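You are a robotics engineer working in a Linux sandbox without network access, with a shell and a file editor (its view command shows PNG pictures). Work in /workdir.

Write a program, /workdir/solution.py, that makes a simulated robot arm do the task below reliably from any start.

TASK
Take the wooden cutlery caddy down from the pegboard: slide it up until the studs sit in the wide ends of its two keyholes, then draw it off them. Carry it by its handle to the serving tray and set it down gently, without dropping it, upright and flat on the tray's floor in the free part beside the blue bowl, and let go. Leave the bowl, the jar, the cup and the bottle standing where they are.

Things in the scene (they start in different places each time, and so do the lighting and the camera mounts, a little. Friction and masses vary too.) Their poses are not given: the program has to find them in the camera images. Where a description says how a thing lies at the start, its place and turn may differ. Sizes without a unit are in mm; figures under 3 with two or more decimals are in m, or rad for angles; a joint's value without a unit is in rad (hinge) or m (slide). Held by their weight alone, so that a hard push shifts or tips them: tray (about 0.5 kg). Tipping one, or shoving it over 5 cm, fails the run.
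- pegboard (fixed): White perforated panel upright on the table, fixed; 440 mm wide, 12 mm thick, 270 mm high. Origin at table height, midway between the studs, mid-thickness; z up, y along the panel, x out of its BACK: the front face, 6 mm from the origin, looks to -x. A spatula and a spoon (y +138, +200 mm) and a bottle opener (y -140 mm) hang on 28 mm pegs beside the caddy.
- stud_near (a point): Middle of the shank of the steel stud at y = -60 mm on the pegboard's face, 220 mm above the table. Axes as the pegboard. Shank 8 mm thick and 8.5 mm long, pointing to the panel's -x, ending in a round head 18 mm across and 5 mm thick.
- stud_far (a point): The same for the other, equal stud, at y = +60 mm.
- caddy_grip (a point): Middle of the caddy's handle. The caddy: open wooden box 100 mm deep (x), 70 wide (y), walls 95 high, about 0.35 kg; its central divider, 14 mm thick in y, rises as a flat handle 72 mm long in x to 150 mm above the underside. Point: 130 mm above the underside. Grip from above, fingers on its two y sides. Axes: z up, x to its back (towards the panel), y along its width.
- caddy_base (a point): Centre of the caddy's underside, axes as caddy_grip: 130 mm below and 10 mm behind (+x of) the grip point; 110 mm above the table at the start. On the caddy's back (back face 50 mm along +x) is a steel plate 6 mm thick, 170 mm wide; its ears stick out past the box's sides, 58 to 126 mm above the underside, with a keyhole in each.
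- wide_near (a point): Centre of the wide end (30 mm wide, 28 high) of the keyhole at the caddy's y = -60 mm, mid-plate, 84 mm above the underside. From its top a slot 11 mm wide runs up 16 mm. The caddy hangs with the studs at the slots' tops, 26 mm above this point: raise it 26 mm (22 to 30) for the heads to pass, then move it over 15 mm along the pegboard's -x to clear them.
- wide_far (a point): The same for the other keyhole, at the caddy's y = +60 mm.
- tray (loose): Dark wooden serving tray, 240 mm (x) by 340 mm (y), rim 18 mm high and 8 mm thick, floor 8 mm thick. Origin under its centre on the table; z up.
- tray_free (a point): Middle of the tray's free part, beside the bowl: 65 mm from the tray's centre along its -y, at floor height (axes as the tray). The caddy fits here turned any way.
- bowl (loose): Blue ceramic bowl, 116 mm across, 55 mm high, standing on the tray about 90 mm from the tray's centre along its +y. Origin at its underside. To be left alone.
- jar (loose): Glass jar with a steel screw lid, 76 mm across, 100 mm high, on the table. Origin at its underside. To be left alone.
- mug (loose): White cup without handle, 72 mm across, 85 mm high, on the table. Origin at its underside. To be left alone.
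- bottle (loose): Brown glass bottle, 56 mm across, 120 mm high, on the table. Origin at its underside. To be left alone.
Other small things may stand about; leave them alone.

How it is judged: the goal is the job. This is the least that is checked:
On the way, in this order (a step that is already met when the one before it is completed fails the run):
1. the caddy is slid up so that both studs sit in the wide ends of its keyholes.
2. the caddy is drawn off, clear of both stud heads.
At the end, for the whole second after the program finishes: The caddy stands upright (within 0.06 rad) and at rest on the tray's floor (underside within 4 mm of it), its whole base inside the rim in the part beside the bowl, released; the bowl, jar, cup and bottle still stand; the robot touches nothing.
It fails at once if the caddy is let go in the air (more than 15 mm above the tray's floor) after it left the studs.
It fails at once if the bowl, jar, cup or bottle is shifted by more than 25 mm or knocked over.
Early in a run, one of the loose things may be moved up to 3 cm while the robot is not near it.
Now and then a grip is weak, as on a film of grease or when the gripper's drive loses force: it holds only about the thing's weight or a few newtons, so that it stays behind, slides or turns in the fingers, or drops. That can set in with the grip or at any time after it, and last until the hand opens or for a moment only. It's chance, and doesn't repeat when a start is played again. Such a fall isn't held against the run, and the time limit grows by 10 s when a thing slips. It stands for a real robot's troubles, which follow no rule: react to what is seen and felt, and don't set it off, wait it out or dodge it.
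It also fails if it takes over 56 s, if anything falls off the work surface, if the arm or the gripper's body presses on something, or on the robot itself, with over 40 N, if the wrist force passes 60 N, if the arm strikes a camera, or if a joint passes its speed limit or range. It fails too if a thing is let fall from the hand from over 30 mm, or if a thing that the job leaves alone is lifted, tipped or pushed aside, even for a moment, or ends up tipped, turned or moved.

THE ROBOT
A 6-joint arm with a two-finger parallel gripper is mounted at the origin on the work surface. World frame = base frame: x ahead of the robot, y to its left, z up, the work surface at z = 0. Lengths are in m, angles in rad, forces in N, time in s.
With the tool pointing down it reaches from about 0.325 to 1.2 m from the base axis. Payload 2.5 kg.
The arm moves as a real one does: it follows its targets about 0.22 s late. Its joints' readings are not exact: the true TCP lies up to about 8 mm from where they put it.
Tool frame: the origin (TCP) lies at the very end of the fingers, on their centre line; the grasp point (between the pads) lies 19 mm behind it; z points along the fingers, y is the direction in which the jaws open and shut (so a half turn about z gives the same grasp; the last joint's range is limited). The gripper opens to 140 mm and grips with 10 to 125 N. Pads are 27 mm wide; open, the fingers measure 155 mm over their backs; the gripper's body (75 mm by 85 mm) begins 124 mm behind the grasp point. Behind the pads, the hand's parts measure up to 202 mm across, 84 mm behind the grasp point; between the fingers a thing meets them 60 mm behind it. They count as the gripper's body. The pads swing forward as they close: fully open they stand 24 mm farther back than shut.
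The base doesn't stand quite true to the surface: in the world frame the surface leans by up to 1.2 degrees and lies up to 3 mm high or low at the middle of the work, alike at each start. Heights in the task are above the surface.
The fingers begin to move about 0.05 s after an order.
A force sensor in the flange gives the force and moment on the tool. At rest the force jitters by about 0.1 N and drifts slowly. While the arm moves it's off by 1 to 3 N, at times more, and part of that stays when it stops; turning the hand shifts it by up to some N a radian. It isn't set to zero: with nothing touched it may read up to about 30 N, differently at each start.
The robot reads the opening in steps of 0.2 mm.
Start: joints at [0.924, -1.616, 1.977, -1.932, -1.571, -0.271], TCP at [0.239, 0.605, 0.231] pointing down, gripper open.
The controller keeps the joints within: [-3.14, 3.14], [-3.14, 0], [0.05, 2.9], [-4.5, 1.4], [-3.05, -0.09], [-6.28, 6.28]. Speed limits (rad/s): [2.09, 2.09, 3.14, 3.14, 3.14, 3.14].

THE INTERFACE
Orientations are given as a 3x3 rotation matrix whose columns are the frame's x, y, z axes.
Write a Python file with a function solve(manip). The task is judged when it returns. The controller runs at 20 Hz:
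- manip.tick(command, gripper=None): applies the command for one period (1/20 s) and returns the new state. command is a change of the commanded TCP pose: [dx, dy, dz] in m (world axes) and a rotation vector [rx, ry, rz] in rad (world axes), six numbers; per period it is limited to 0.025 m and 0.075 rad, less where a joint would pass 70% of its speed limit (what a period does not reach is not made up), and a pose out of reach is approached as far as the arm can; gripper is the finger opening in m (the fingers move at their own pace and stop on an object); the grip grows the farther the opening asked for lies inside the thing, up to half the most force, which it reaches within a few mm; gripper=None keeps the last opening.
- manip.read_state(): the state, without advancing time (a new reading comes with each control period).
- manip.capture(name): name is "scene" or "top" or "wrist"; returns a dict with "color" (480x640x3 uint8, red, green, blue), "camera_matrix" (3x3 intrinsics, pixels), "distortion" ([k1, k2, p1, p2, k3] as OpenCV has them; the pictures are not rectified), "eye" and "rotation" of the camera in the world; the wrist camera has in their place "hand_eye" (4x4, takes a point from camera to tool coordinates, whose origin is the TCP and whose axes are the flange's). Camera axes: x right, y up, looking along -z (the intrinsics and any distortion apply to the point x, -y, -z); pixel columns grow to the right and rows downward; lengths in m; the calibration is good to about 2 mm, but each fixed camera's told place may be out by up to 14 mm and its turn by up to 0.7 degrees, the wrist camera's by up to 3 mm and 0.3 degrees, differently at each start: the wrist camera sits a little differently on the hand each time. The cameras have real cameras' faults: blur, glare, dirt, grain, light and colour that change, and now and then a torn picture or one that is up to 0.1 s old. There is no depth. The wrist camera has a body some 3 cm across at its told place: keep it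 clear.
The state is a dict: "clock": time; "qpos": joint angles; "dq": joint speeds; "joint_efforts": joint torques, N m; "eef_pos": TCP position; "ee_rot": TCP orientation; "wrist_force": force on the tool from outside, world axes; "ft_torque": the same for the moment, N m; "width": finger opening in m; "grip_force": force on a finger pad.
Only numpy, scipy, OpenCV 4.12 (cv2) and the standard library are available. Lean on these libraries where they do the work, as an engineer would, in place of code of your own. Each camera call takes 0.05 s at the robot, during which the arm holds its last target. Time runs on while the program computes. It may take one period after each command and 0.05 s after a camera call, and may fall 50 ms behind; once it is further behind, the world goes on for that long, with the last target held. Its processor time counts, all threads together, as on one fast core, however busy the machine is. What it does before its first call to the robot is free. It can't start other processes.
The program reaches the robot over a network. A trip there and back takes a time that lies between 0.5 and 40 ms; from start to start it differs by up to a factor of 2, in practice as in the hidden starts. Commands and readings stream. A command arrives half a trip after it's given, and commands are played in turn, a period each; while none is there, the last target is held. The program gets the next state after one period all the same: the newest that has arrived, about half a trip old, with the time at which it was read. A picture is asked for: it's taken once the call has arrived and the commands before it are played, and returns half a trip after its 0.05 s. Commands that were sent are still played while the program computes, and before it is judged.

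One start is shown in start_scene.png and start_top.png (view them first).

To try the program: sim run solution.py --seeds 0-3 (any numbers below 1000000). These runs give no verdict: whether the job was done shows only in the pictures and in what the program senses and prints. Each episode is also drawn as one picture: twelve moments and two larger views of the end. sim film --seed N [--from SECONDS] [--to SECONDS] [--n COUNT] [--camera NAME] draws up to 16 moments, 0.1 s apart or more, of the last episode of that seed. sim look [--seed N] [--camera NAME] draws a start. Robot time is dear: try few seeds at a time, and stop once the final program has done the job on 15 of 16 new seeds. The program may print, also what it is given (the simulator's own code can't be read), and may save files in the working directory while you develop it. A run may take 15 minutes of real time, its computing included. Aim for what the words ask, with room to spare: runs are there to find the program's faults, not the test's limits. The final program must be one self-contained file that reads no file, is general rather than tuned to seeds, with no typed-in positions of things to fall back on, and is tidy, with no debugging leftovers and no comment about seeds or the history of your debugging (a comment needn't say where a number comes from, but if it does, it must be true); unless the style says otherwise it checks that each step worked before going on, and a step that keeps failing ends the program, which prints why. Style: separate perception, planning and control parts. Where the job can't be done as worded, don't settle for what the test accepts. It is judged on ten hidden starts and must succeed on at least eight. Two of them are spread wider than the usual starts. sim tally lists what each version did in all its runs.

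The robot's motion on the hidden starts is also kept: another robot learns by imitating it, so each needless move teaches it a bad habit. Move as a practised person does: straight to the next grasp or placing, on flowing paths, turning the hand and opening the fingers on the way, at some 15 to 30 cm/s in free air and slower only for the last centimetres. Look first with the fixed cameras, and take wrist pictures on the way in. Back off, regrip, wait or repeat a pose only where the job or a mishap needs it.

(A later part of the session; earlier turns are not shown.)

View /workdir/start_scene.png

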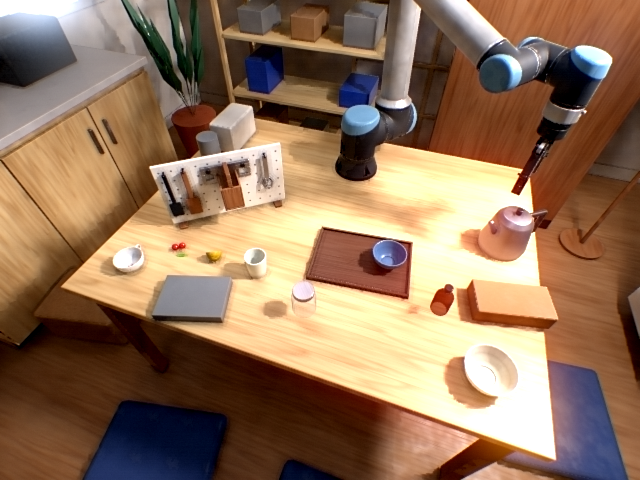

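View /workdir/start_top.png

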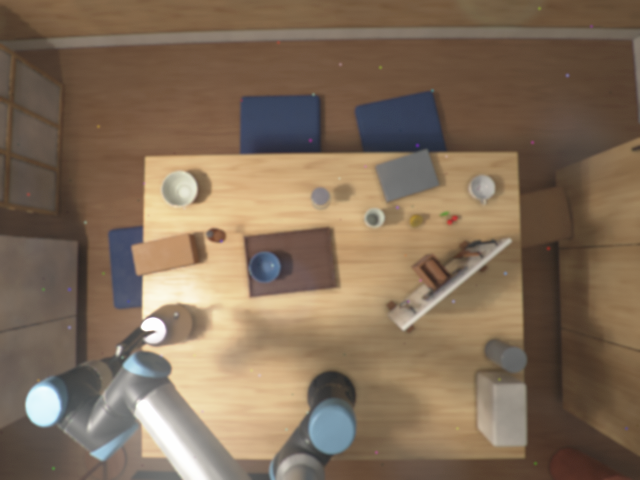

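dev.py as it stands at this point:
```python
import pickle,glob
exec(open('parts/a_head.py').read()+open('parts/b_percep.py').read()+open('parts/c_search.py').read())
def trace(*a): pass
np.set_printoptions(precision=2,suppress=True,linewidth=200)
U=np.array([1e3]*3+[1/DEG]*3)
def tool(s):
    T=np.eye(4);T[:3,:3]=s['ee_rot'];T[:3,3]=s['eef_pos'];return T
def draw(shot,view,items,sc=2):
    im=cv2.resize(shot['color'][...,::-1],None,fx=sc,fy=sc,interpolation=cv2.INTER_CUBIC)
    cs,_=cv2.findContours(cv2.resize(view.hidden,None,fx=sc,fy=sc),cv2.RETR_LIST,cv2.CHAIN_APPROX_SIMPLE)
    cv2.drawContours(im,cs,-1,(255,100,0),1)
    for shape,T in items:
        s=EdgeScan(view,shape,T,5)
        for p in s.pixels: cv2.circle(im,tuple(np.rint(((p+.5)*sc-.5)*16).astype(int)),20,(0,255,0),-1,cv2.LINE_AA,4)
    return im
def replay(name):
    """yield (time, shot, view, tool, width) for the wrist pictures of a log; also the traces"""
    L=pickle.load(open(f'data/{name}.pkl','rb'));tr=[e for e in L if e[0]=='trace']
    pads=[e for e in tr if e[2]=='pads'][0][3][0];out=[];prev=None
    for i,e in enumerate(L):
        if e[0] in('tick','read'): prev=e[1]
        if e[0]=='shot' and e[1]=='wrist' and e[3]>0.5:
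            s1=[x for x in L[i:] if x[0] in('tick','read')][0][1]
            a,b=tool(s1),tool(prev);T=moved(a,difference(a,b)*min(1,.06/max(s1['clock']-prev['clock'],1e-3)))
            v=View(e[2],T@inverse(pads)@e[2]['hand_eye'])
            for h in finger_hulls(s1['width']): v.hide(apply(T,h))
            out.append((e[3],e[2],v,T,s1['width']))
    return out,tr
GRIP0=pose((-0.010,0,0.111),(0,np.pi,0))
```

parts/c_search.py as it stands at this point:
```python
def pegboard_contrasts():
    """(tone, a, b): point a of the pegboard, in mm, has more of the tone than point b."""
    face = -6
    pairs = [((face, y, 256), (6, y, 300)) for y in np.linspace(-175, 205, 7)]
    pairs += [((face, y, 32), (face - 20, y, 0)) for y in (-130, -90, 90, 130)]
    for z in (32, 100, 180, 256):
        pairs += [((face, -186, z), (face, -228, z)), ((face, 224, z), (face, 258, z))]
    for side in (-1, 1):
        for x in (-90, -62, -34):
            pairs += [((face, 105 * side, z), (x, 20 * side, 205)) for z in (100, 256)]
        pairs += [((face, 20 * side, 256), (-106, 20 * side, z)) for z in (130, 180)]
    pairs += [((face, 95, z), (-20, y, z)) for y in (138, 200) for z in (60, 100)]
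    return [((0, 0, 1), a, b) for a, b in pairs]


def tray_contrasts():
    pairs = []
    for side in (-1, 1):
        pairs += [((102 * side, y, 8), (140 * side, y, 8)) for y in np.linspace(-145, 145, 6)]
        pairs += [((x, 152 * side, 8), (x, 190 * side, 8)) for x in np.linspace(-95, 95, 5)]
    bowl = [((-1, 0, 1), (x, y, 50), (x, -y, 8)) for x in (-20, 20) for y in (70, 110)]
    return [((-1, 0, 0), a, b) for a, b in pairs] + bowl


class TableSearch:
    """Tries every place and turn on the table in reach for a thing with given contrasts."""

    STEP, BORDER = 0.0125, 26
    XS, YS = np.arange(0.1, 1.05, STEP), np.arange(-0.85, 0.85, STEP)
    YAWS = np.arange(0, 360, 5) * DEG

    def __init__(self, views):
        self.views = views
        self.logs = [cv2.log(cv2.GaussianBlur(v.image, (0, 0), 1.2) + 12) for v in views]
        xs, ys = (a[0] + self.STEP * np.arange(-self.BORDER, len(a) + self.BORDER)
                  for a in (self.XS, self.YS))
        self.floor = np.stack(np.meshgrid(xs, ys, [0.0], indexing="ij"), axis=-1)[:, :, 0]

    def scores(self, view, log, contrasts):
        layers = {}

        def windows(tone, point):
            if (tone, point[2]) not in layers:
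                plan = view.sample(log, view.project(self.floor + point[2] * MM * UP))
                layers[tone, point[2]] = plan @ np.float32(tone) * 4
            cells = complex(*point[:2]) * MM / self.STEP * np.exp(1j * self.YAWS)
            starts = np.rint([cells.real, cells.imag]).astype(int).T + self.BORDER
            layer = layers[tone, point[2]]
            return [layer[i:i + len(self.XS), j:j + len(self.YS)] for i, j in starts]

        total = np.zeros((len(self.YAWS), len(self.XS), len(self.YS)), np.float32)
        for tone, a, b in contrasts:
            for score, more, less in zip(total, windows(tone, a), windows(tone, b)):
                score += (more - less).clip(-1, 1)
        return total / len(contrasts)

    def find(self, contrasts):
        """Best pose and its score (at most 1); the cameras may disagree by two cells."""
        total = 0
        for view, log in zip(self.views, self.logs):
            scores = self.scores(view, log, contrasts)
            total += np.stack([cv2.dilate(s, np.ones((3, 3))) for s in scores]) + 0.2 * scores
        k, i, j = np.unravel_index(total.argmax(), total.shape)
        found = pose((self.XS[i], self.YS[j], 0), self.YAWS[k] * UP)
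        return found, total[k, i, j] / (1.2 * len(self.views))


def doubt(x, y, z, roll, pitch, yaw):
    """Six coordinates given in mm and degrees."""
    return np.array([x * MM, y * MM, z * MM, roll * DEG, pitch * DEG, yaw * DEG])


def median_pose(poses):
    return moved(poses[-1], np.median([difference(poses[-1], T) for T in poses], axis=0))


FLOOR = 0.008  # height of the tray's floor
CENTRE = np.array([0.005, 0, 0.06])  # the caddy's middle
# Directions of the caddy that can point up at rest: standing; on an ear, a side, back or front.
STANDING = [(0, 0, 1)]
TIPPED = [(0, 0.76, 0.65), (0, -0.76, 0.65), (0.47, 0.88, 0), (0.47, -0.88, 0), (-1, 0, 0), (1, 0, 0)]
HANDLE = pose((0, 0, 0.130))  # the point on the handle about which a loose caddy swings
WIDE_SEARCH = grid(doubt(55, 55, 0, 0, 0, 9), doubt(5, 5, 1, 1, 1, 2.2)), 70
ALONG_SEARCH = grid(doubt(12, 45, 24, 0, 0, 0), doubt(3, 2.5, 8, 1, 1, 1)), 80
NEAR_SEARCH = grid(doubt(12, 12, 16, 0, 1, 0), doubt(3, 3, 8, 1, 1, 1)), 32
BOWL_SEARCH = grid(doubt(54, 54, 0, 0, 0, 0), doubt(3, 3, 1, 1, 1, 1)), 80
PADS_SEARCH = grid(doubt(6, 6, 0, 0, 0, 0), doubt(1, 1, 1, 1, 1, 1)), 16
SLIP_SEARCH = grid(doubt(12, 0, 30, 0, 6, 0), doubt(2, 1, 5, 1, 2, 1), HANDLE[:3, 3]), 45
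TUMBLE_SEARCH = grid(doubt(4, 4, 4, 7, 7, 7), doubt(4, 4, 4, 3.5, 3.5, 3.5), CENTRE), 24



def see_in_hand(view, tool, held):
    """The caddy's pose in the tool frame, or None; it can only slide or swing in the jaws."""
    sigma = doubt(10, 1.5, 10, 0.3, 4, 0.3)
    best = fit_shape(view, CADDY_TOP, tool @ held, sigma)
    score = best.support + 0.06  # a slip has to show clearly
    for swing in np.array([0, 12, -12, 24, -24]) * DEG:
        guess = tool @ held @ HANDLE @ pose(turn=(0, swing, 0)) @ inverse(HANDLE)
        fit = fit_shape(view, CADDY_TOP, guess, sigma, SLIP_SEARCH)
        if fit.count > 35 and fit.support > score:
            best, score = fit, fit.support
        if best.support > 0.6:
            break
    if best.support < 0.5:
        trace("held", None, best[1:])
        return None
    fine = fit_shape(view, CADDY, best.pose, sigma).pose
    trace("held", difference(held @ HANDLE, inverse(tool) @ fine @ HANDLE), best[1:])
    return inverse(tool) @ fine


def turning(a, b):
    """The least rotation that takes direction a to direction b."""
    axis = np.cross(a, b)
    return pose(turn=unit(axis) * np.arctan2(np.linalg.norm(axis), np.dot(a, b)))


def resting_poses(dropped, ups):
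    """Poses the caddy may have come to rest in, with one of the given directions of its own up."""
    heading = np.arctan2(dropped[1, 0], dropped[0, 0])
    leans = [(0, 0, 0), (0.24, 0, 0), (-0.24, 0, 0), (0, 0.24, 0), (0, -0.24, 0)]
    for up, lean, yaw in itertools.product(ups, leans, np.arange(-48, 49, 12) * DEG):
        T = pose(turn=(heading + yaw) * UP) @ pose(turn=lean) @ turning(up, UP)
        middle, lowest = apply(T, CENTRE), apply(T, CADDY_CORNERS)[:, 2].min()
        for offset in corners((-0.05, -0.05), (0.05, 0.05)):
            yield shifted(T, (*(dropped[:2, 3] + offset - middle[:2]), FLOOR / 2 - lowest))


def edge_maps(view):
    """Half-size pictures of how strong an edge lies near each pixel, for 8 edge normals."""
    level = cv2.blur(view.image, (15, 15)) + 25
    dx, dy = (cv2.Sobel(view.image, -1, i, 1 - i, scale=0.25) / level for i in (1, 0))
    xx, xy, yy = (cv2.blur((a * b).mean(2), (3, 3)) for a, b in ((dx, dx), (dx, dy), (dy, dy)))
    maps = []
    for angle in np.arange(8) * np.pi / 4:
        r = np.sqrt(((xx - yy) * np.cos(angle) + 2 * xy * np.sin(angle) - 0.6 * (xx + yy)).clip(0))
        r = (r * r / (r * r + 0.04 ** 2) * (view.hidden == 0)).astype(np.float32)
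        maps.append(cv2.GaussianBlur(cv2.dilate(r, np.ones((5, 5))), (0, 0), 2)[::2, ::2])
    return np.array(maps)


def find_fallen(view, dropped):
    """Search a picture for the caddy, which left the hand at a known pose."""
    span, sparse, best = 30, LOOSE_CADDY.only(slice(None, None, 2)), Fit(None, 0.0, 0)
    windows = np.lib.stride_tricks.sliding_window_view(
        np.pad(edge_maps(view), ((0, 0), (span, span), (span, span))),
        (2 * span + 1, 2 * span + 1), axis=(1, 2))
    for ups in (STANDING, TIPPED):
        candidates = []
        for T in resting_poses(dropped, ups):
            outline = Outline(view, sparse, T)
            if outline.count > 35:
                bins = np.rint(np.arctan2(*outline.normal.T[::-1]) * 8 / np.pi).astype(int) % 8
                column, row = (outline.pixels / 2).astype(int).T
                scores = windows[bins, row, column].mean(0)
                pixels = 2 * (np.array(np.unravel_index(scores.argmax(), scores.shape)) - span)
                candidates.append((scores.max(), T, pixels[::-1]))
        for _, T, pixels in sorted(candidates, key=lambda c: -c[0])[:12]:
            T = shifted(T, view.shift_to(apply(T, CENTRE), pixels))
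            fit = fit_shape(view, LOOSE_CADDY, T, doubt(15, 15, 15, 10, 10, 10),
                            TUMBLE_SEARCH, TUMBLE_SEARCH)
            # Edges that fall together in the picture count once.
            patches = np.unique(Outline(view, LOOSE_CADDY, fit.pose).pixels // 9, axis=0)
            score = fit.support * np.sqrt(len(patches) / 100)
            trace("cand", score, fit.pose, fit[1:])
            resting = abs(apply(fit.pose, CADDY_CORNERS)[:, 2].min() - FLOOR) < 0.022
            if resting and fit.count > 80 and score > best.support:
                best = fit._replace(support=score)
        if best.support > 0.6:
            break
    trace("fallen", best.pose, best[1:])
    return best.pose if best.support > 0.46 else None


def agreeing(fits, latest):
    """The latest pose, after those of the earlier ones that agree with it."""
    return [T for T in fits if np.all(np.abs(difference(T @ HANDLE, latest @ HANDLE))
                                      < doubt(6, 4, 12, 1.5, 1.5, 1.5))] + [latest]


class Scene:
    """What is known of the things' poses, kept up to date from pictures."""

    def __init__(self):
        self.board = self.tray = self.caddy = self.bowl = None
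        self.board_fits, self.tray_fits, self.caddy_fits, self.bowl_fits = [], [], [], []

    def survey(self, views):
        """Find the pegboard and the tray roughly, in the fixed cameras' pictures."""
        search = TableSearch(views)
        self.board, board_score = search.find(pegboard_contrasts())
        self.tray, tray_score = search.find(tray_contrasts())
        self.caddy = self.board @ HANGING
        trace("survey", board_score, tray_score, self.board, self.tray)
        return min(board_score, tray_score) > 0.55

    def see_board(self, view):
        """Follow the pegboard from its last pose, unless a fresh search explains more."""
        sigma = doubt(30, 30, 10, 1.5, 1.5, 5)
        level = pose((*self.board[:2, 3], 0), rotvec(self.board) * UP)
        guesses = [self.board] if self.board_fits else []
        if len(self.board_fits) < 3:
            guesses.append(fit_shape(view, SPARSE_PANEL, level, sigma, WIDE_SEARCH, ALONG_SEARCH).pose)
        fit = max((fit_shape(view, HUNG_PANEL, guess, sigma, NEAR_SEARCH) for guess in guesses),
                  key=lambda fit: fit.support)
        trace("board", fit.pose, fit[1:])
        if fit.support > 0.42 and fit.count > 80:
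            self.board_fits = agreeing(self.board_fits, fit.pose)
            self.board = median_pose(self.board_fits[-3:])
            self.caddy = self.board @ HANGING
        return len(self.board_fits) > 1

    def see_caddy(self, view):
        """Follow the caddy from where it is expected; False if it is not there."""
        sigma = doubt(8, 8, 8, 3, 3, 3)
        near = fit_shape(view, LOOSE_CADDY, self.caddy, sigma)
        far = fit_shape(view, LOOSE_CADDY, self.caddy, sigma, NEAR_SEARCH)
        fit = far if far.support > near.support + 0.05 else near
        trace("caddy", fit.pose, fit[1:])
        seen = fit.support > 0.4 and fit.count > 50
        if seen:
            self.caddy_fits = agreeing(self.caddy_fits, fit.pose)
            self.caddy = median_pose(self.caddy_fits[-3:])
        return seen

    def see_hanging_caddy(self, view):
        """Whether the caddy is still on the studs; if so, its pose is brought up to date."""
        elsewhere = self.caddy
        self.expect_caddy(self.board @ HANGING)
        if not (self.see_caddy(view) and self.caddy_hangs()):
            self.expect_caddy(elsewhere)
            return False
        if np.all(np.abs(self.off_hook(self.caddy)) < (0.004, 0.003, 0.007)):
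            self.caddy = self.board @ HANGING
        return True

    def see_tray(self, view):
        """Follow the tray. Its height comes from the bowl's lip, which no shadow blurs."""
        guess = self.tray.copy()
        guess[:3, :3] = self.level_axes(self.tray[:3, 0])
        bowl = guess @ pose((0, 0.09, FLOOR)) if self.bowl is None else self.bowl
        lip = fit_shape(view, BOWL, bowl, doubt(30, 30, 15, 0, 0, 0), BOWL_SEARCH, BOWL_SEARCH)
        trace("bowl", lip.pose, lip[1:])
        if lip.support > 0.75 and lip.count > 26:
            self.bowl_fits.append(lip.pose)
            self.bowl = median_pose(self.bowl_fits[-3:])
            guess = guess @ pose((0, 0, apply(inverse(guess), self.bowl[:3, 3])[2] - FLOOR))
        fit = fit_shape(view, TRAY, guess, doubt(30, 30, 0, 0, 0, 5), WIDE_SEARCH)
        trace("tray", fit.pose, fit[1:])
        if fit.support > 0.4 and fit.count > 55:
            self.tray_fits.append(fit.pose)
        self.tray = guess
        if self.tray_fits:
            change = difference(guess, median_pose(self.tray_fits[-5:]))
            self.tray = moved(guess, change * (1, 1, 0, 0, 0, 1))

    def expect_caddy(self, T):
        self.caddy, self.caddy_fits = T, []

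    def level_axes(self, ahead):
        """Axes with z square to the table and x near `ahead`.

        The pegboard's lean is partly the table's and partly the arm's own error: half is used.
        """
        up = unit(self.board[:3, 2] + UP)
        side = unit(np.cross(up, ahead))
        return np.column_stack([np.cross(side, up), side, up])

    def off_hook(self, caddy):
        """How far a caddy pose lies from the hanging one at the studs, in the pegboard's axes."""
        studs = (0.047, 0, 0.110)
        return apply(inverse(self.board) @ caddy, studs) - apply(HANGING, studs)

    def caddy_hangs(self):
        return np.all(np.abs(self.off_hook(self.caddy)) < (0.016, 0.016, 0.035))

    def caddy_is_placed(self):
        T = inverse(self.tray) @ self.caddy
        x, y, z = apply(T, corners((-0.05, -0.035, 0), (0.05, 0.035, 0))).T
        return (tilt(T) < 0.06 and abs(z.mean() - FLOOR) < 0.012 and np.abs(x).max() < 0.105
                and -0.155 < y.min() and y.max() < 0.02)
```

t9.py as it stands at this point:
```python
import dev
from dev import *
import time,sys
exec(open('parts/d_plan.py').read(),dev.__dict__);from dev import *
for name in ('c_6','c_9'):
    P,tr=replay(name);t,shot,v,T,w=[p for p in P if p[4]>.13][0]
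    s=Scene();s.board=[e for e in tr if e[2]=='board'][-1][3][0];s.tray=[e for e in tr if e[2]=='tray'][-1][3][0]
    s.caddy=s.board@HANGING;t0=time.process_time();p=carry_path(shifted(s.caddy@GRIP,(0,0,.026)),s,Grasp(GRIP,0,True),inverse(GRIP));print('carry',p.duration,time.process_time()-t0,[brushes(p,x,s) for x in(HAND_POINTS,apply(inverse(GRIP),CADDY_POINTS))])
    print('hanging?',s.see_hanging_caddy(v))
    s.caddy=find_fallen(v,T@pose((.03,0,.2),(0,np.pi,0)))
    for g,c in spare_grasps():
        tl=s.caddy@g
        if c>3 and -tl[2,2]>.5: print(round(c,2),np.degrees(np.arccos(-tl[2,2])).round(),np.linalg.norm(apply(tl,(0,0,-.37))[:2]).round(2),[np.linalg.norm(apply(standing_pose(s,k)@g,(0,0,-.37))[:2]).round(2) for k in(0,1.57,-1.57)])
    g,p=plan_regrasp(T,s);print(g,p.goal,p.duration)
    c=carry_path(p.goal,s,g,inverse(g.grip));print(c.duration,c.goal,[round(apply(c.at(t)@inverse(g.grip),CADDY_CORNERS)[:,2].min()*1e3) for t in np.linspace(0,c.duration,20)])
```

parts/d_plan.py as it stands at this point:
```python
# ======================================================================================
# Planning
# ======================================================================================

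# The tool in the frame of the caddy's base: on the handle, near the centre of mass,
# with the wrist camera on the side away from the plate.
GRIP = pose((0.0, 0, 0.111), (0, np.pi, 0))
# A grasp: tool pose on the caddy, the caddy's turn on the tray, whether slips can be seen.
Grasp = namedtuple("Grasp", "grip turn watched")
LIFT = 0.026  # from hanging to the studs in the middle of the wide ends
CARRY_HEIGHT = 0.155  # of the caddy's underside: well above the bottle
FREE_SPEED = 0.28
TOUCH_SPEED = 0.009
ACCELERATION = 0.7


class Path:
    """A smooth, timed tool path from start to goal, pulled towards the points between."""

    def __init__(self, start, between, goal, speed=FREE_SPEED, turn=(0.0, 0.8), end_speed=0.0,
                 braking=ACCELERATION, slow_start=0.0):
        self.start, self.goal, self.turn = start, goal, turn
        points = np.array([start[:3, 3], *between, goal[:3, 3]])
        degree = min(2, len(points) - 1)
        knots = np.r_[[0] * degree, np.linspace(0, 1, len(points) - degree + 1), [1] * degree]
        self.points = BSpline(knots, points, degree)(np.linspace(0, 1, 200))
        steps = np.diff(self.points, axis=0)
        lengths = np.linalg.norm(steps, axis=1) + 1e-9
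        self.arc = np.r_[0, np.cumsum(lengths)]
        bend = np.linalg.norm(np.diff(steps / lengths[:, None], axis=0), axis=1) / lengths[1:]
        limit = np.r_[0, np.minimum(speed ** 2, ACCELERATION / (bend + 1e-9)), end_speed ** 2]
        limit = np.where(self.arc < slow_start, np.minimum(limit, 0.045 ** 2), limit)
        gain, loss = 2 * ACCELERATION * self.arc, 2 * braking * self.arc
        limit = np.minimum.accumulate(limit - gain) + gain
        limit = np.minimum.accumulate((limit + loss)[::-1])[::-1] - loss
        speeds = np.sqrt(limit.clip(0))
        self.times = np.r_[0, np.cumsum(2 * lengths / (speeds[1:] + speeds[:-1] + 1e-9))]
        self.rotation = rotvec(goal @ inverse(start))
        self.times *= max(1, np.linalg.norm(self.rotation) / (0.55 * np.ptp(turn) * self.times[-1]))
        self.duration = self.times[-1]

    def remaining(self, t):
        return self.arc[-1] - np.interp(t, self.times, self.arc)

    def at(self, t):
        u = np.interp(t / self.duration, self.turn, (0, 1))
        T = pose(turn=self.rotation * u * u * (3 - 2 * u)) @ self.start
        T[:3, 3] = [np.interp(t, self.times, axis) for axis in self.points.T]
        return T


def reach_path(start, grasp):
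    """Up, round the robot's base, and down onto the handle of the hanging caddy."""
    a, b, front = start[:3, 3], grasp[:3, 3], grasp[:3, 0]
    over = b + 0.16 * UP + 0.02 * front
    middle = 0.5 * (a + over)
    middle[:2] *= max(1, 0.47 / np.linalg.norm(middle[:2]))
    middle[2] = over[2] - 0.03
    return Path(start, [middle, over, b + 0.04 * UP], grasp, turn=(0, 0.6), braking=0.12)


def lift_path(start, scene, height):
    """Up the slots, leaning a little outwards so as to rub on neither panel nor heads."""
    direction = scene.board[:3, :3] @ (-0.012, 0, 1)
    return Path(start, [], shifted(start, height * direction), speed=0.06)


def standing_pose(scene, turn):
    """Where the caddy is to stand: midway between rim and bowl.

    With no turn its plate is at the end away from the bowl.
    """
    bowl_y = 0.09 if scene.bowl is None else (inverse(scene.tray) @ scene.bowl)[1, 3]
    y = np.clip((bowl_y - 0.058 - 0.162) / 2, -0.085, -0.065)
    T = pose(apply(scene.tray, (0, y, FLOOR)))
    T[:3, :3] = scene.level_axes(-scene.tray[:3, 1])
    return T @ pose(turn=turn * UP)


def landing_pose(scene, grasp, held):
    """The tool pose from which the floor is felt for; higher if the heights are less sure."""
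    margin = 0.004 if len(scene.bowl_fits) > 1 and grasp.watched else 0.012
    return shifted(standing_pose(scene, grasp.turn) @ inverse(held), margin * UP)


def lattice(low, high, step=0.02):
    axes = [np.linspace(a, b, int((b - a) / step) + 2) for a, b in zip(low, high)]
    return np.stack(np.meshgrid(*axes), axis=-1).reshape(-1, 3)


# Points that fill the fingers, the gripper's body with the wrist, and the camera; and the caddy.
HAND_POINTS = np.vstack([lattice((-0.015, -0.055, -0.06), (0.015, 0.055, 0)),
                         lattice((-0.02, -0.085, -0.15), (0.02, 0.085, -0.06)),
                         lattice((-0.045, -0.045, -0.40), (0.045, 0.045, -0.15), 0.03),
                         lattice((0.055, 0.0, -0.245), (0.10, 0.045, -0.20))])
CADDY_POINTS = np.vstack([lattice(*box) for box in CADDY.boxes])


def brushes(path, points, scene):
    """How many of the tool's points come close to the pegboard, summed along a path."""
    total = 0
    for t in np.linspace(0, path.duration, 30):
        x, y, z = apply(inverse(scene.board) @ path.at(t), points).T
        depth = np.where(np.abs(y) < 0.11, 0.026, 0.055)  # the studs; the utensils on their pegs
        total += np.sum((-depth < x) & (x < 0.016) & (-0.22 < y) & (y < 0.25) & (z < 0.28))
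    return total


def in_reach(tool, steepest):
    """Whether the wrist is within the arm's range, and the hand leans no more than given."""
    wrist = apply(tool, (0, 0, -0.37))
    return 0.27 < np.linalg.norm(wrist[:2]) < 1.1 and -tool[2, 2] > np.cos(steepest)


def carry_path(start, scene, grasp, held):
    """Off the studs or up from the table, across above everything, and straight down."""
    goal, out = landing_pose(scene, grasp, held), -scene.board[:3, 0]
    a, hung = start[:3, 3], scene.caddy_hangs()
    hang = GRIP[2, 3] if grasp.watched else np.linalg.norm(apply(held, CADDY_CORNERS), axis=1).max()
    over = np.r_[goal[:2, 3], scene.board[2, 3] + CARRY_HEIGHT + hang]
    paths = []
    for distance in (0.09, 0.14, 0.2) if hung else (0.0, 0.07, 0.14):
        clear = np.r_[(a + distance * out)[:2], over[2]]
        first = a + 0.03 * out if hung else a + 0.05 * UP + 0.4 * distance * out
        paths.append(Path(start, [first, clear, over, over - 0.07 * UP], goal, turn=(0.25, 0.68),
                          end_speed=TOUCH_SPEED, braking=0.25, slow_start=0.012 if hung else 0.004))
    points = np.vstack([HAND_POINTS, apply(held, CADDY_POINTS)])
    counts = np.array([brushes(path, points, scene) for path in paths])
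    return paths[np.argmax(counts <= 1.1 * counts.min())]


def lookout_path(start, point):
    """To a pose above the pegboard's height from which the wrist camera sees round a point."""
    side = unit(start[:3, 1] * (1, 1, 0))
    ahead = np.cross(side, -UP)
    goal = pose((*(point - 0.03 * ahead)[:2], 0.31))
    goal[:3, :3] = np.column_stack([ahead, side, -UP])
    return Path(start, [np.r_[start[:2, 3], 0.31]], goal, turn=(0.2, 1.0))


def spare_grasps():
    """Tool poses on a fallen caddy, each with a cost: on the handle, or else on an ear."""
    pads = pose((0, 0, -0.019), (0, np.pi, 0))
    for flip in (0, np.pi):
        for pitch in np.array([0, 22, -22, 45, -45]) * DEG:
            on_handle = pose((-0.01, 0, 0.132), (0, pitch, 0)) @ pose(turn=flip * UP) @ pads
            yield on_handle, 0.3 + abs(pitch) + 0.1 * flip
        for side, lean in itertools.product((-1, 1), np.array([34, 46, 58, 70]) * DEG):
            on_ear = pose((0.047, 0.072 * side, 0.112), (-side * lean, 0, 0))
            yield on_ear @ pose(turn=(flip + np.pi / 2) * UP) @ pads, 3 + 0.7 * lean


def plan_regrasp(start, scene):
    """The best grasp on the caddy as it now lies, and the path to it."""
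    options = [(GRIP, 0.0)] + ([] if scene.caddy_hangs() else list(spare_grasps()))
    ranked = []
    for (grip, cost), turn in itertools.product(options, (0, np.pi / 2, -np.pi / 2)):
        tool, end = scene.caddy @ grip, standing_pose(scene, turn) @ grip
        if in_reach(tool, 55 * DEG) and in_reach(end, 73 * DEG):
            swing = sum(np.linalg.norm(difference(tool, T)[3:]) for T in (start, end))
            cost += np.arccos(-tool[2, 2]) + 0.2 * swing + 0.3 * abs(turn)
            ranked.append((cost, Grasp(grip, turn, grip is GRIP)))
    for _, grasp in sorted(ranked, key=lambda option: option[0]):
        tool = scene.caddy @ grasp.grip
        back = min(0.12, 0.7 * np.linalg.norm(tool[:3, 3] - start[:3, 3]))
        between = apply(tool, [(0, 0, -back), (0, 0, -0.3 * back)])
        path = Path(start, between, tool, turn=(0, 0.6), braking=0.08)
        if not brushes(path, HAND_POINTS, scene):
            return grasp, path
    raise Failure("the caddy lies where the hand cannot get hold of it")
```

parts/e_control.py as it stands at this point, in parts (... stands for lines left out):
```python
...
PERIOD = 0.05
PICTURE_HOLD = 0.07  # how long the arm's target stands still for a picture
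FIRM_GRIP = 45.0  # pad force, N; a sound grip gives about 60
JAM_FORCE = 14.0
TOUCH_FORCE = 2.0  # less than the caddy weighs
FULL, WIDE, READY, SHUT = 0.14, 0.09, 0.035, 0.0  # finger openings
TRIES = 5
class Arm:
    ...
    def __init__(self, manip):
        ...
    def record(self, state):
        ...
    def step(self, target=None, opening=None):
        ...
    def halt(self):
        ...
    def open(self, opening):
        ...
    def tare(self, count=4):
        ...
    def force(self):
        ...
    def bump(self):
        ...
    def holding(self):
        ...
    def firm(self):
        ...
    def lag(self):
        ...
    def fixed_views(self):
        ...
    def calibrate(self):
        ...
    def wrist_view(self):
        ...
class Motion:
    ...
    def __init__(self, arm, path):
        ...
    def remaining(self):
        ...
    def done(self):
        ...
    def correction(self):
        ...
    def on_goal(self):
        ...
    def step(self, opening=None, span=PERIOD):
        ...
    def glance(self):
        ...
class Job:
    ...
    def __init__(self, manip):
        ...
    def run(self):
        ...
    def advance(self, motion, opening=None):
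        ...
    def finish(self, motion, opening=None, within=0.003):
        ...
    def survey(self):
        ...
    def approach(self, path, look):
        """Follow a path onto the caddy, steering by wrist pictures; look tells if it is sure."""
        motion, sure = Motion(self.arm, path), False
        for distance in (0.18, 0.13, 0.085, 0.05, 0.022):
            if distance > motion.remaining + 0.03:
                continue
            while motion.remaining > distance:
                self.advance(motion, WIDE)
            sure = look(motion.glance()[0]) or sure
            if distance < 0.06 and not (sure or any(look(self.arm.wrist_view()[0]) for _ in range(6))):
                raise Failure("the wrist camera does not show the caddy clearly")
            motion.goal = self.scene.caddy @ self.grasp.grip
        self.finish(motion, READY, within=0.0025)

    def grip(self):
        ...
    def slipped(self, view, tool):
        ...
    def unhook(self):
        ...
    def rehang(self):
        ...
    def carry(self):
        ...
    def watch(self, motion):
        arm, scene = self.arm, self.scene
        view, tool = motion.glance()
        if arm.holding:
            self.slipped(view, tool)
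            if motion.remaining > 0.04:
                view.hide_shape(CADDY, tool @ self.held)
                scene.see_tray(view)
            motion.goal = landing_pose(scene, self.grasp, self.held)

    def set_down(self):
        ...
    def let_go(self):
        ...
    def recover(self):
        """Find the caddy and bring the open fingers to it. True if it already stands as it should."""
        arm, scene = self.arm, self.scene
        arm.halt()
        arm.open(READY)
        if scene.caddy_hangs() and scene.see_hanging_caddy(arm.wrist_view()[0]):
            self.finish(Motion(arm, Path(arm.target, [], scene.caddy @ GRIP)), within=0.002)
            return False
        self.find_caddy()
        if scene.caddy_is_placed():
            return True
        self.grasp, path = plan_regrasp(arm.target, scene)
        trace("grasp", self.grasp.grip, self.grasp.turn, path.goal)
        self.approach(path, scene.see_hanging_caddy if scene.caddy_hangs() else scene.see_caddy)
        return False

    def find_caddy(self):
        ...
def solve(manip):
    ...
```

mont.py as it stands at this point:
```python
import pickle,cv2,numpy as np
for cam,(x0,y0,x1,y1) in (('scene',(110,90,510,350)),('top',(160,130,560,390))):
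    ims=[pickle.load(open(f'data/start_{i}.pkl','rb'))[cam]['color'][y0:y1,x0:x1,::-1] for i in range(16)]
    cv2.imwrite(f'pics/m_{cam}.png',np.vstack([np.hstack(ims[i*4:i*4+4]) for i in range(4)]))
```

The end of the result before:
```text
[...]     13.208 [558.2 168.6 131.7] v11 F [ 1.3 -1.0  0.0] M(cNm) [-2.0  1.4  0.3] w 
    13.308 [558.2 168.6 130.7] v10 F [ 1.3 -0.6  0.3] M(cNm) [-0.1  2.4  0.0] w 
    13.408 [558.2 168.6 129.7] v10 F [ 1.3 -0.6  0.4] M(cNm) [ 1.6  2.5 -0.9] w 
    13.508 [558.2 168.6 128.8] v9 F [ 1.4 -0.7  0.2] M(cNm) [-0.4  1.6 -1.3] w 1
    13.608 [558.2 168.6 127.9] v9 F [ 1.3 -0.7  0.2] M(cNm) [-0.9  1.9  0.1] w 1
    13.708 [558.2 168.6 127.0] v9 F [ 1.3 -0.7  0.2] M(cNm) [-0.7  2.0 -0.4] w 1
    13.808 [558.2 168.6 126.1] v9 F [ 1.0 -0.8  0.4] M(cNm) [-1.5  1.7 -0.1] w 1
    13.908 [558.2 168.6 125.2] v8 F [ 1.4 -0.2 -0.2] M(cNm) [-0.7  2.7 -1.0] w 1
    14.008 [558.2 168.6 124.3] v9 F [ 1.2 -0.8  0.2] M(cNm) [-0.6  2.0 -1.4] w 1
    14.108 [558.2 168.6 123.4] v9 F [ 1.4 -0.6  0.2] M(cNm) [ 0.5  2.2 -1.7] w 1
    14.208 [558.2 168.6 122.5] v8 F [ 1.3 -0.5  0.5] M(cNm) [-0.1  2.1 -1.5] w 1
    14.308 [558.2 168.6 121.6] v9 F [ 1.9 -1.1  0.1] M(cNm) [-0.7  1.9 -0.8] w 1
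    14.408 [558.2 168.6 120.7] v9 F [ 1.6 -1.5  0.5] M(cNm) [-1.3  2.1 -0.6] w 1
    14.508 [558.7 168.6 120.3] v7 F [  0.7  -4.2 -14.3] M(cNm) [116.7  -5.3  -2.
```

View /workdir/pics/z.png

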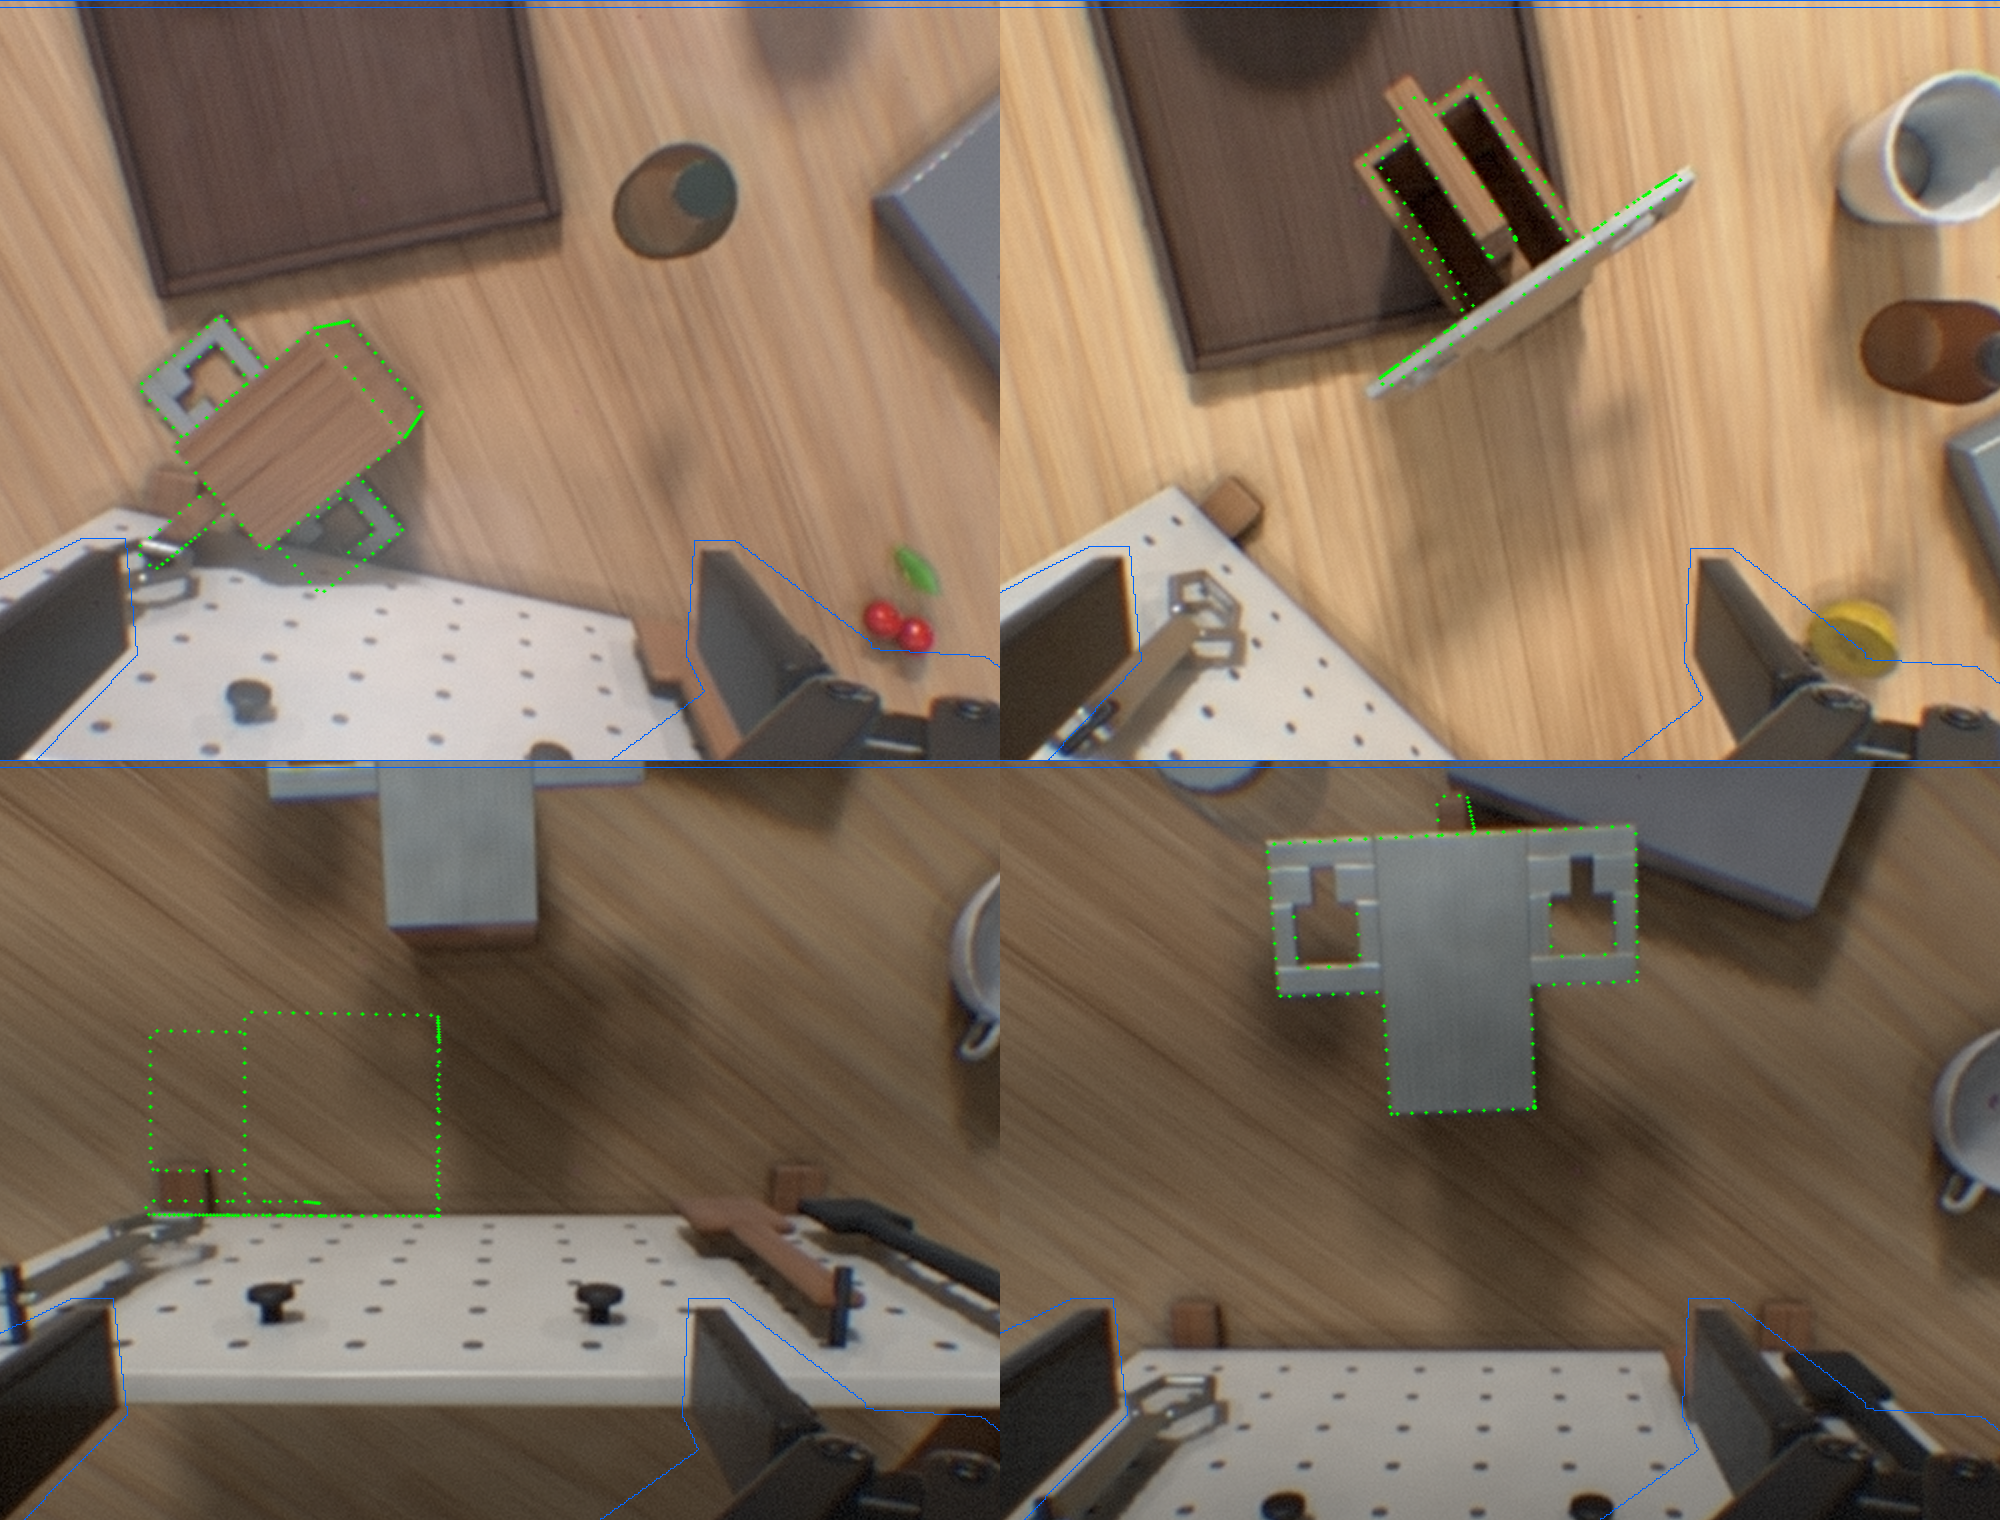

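```bash
cd /workdir; python3 - <<'E'
s=open('parts/c_search.py').read()
s=s.replace("TUMBLE_SEARCH, TUMBLE_SEARCH)","*TUMBLE_SEARCHES)")
s=s.replace("TUMBLE_SEARCH = grid(doubt(4, 4, 4, 7, 7, 7), doubt(4, 4, 4, 3.5, 3.5, 3.5), CENTRE), 24","""TURN_SEARCH = grid(doubt(4, 4, 4, 7, 7, 7), doubt(4, 4, 4, 3.5, 3.5, 3.5), CENTRE), 24
SHIFT_SEARCH = grid(doubt(24, 24, 24, 0, 0, 0), doubt(4, 4, 4, 1, 1, 1)), 40
TUMBLE_SEARCHES = TURN_SEARCH, SHIFT_SEARCH, TURN_SEARCH""")
s=s.replace("resting = abs(apply(fit.pose, CADDY_CORNERS)[:, 2].min() - FLOOR) < 0.022","resting = -0.012 < apply(fit.pose, CADDY_CORNERS)[:, 2].min() < 0.03")
s=s.replace('''        sigma = doubt(8, 8, 8, 3, 3, 3)
        near = fit_shape(view, LOOSE_CADDY, self.caddy, sigma)
        far = fit_shape(view, LOOSE_CADDY, self.caddy, sigma, NEAR_SEARCH)''','''        sigma = doubt(12, 12, 12, 5, 5, 5)
        near = fit_shape(view, LOOSE_CADDY, self.caddy, sigma)
        far = fit_shape(view, LOOSE_CADDY, self.caddy, sigma, *TUMBLE_SEARCHES[1:])''')
s=s.replace('''    def see_hanging_caddy''','''    def sure_of_caddy(self, view):
        return self.see_caddy(view) and len(self.caddy_fits) > 1

    def see_hanging_caddy''')
s=s.replace("lip.count > 26","lip.count > 19")
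s=s.replace('''    def expect_caddy''','''    def floor_is_known(self):
        heights = np.sort([T[2, 3] for T in self.bowl_fits[-3:]])
        return bool(np.any(np.diff(heights) < 0.005))

    def expect_caddy''')
open('parts/c_search.py','w').write(s)
s=open('parts/d_plan.py').read()
s=s.replace("0.004 if len(scene.bowl_fits) > 1 and grasp.watched else 0.012","0.004 if scene.floor_is_known() and grasp.watched else 0.011").replace("point - 0.03 * ahead","point - 0.01 * ahead").replace("braking=0.12","braking=0.14")
open('parts/d_plan.py','w').write(s)
s=open('parts/e_control.py').read()
s=s.replace("if scene.caddy_hangs() else scene.see_caddy)","if scene.caddy_hangs() else scene.sure_of_caddy)").replace("motion.remaining > 0.04","motion.remaining > 0.025")
s=s.replace("sure = look(motion.glance()[0]) or sure","sure = look(motion.glance()[0])").replace("motion, sure = Motion(self.arm, path), False","motion = Motion(self.arm, path)")
open('parts/e_control.py','w').write(s)
E
cat > t11.py <<'E'
import dev
from dev import *
import time
for name,k in(('c_6',0),('c_9',0),('e_9',0),('e_11',0),('e_12',0),('e_12',1)):
    P,tr=replay(name);t,shot,v,T,w=[p for p in P if p[4]>.13][k]
    log=[];dev.trace=lambda tag,*a: log.append((tag,a))
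    t0=time.process_time();C=find_fallen(v,T@pose((.03,0,.2),(0,np.pi,0)))
    print(name,None if C is None else difference(np.eye(4),C)*U,np.sort([a[0] for g,a in log if g=='cand'])[::-1][:8],round(time.process_time()-t0,1))
    if C is not None and name in('e_11','e_12'):
        s=Scene();s.expect_caddy(C)
        for p in P:
            if p[0]>t and .05<p[4]<.13 and p[0]<t+5: r=s.sure_of_caddy(p[2]);print('    ',r,difference(np.eye(4),log[-1][1][0])*U,np.array(log[-1][1][1]))
dev.trace=lambda *a:0
for i in range(16):
    d=pickle.load(open(f'data/start_{i}.pkl','rb'));vs=[]
    for n in('scene','top'):
        c=pose(d[n]['eye']);c[:3,:3]=d[n]['rotation'];vs.append(View(d[n],c))
    s=TableSearch(vs);V=[s.scores(v,l,pegboard_contrasts()) for v,l in zip(vs,s.logs)]
    T=sum(np.stack([cv2.dilate(x,np.ones((3,3))) for x in a])+.2*a for a in V)/2.4
    k,a,b=np.unravel_index(T.argmax(),T.shape);T2=T.copy();T2[np.arange(k-2,k+3)%72,max(a-4,0):a+5,max(b-4,0):b+5]=-1
    k2,a2,b2=np.unravel_index(T2.argmax(),T.shape)
    print(i,'%.2f %.2f'%(T.max(),T2.max()),(k2-k)*5,(a2-a)*12.5,(b2-b)*12.5,np.array([x[k,a-1:a+2,b-1:b+2].max() for x in V]))
import glob
for f in sorted(glob.glob('data/[de]_*.pkl')):
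    L=pickle.load(open(f,'rb'));F=np.array([e[1]['wrist_force'] for e in L if e[0] in('tick','read') and e[1]['clock']<5.6])
    print(f,max(np.linalg.norm(F[i]-np.median(F[max(0,i-19):i+1],0)) for i in range(len(F))).round(1),end='; ')
E
export OMP_NUM_THREADS=1 OPENBLAS_NUM_THREADS=1; python3 t11.py
```

```text
c_6 [516.69  -8.05  59.41  53.15 -75.31 -40.54] [0.67 0.67 0.67 0.47 0.43 0.42 0.42 0.37] 2.6
c_9 [ 507.96 -189.91   19.48   -7.55   25.62 -146.61] [0.57 0.57 0.56 0.56 0.39 0.39 0.38 0.37] 2.5
e_9 [ 453.98 -198.92   54.45  119.24   14.   -119.37] [0.53 0.52 0.49 0.45 0.4  0.4  0.4  0.36] 2.8
e_11 [501.74 -42.53  -8.85  -0.03  -2.66 -67.22] [0.81 0.81 0.81 0.76 0.75 0.75 0.73 0.73] 0.8
     False [500.28 -55.65  16.48  -5.53  -5.91 -66.66] [  0.81 182.  ]
     False [502.04 -58.49  20.65  -6.22  -7.88 -67.07] [  0.66 172.  ]
     True [500.88 -57.46  21.16  -5.99  -7.32 -67.46] [  0.69 160.  ]
     True [501.55 -56.38  21.39  -5.57  -7.48 -67.49] [  0.78 166.  ]
     True [501.54 -56.43  20.77  -5.58  -7.58 -67.41] [  0.76 162.  ]
e_12 None [0.43 0.4  0.39 0.35 0.34 0.33 0.32 0.3 ] 2.6
e_12 [ 620.85 -336.06   58.97 -106.75  -36.97 -104.49] [0.79 0.77 0.76 0.76 0.76 0.76 0.74 0.59] 2.5
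     False [ 619.19 -334.8    53.75 -105.36  -36.06 -106.  ] [  0.62 165.  ]
     True [ 618.62 -333.92   53.78 -104.61  -35.45 -106.93] [  0.61 157.  ]
     True [ 618.66 -333.5    55.16 -106.47  -36.49 -105.4 ] [  0.71 134.  ]
     True [ 619.   -333.29   55.36 -106.5   -36.46 -105.3 ] [  0.73 133.  ]
     True [ 619.05 -333.31   55.35 -106.44  -36.24 -105.36] [  0.7 123. ]
0 0.83 0.60 60 225.0 1075.0 [0.89 0.79]
1 0.94 0.66 -15 12.5 12.5 [1.   0.89]
2 0.81 0.65 55 237.5 962.5 [0.9  0.73]
3 0.90 0.71 40 125.0 1150.0 [0.98 0.83]
4 0.76 0.60 60 312.5 962.5 [0.81 0.72]
5 0.94 0.70 -180 12.5 12.5 [1.   0.89]
6 0.68 0.64 45 -87.5 1025.0 [0.77 0.6 ]
7 0.82 0.66 -15 -12.5 -12.5 [0.9  0.76]
8 0.76 0.66 35 -75.0 962.5 [0.84 0.69]
9 0.93 0.70 -15 12.5 12.5 [1.   0.86]
10 0.86 0.67 -5 50.0 -62.5 [0.95 0.77]
11 0.84 0.61 15 12.5 -12.5 [0.91 0.78]
12 0.95 0.68 15 0.0 0.0 [1.  0.9]
13 0.90 0.67 50 187.5 962.5 [0.98 0.84]
14 0.95 0.64 35 275.0 975.0 [1.   0.92]
15 0.97 0.74 15 0.0 0.0 [1.   0.95]
data/d_4.pkl 2.6; data/d_5.pkl 2.1; data/d_6.pkl 2.5; data/d_7.pkl 2.5; data/d_8.pkl 2.9; data/e_10.pkl 2.6; data/e_11.pkl 2.3; data/e_12.pkl 2.0; data/e_9.pkl 2.0;
```

```bash
cd /workdir; cat > t12.py <<'E'
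import dev
from dev import *
import time
def peaks(T,n):
    T=T.copy();o=[]
    for _ in range(n):
        k,a,b=np.unravel_index(T.argmax(),T.shape);o.append((T[k,a,b],pose((TableSearch.XS[a],TableSearch.YS[b],0),TableSearch.YAWS[k]*UP)))
        T[np.arange(k-4,k+5)%72,max(a-6,0):a+7,max(b-6,0):b+7]=-1
    return o
base=pegboard_contrasts()
def var(t1,t2): return [((t1 if i<19 else t2),a,b) for i,(t,a,b) in enumerate(base)]
VV=[base,var((-.6,0,1.3),(0,0,1)),var((-1.5,0,2),(0,0,1)),var((-1.5,0,2),(-.5,0,1.5))]
for i in range(16):
    d=pickle.load(open(f'data/start_{i}.pkl','rb'));vs=[]
    for n in('scene','top'):
        c=pose(d[n]['eye']);c[:3,:3]=d[n]['rotation'];vs.append(View(d[n],c))
    s=TableSearch(vs);o=str(i)
    for C in VV:
        V=[s.scores(v,l,C) for v,l in zip(vs,s.logs)]
        T=sum(np.stack([cv2.dilate(x,np.ones((3,3))) for x in a])+.2*a for a in V)/2.4
        p=peaks(T,3);o+=' | %.2f %.2f'%(p[0][0],p[1][0])
    t0=time.process_time()
    f=[[fit_shape(v,SPARSE_PANEL,T,doubt(25,25,10,1,1,4),(grid(doubt(36,36,0,0,0,6),doubt(6,6,1,1,1,2)),20)) for v in vs] for _,T in p]
    print(o,np.array([[x.support for x in r] for r in f]).ravel(),round(time.process_time()-t0,2))
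E
export OMP_NUM_THREADS=1 OPENBLAS_NUM_THREADS=1; python3 t12.py
```

```text
0 | 0.83 0.60 | 0.86 0.59 | 0.88 0.60 | 0.90 0.61 [0.79 0.66 0.85 0.56 0.23 0.18] 0.06
1 | 0.94 0.65 | 0.96 0.63 | 0.98 0.61 | 0.98 0.61 [0.89 0.72 0.37 0.28 0.61 0.54] 0.09
2 | 0.81 0.65 | 0.84 0.62 | 0.88 0.64 | 0.89 0.66 [0.78 0.69 0.29 0.25 0.18 0.15] 0.06
3 | 0.90 0.71 | 0.95 0.68 | 0.99 0.70 | 0.99 0.69 [0.86 0.69 0.86 0.51 0.11 0.14] 0.09
4 | 0.76 0.60 | 0.82 0.61 | 0.86 0.63 | 0.89 0.60 [0.76 0.67 0.33 0.19 0.3  0.23] 0.07
5 | 0.94 0.70 | 0.95 0.71 | 0.98 0.71 | 0.98 0.71 [0.85 0.69 0.86 0.56 0.33 0.23] 0.08
6 | 0.68 0.64 | 0.78 0.61 | 0.87 0.61 | 0.88 0.61 [0.66 0.49 0.26 0.2  0.51 0.13] 0.06
7 | 0.82 0.62 | 0.87 0.59 | 0.93 0.61 | 0.93 0.61 [0.82 0.62 0.82 0.49 0.29 0.22] 0.06
8 | 0.76 0.66 | 0.84 0.65 | 0.93 0.63 | 0.92 0.64 [0.71 0.56 0.12 0.15 0.34 0.18] 0.06
9 | 0.93 0.63 | 0.95 0.61 | 1.00 0.60 | 1.00 0.63 [0.78 0.54 0.3  0.21 0.19 0.11] 0.06
10 | 0.86 0.64 | 0.91 0.67 | 0.94 0.68 | 0.95 0.64 [0.82 0.65 0.53 0.4  0.19 0.18] 0.06
11 | 0.84 0.60 | 0.88 0.62 | 0.92 0.64 | 0.91 0.65 [0.84 0.48 0.81 0.38 0.17 0.12] 0.06
12 | 0.95 0.66 | 0.95 0.61 | 0.98 0.63 | 0.98 0.63 [0.85 0.7  0.27 0.24 0.86 0.59] 0.06
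13 | 0.90 0.67 | 0.95 0.61 | 0.99 0.58 | 0.99 0.60 [0.8  0.67 0.29 0.23 0.18 0.13] 0.05
14 | 0.95 0.64 | 0.96 0.61 | 0.99 0.60 | 0.99 0.60 [0.79 0.67 0.36 0.06 0.24 0.13] 0.06
15 | 0.97 0.69 | 0.98 0.64 | 0.99 0.63 | 0.99 0.64 [0.86 0.67 0.87 0.55 0.29 0.23] 0.05
```

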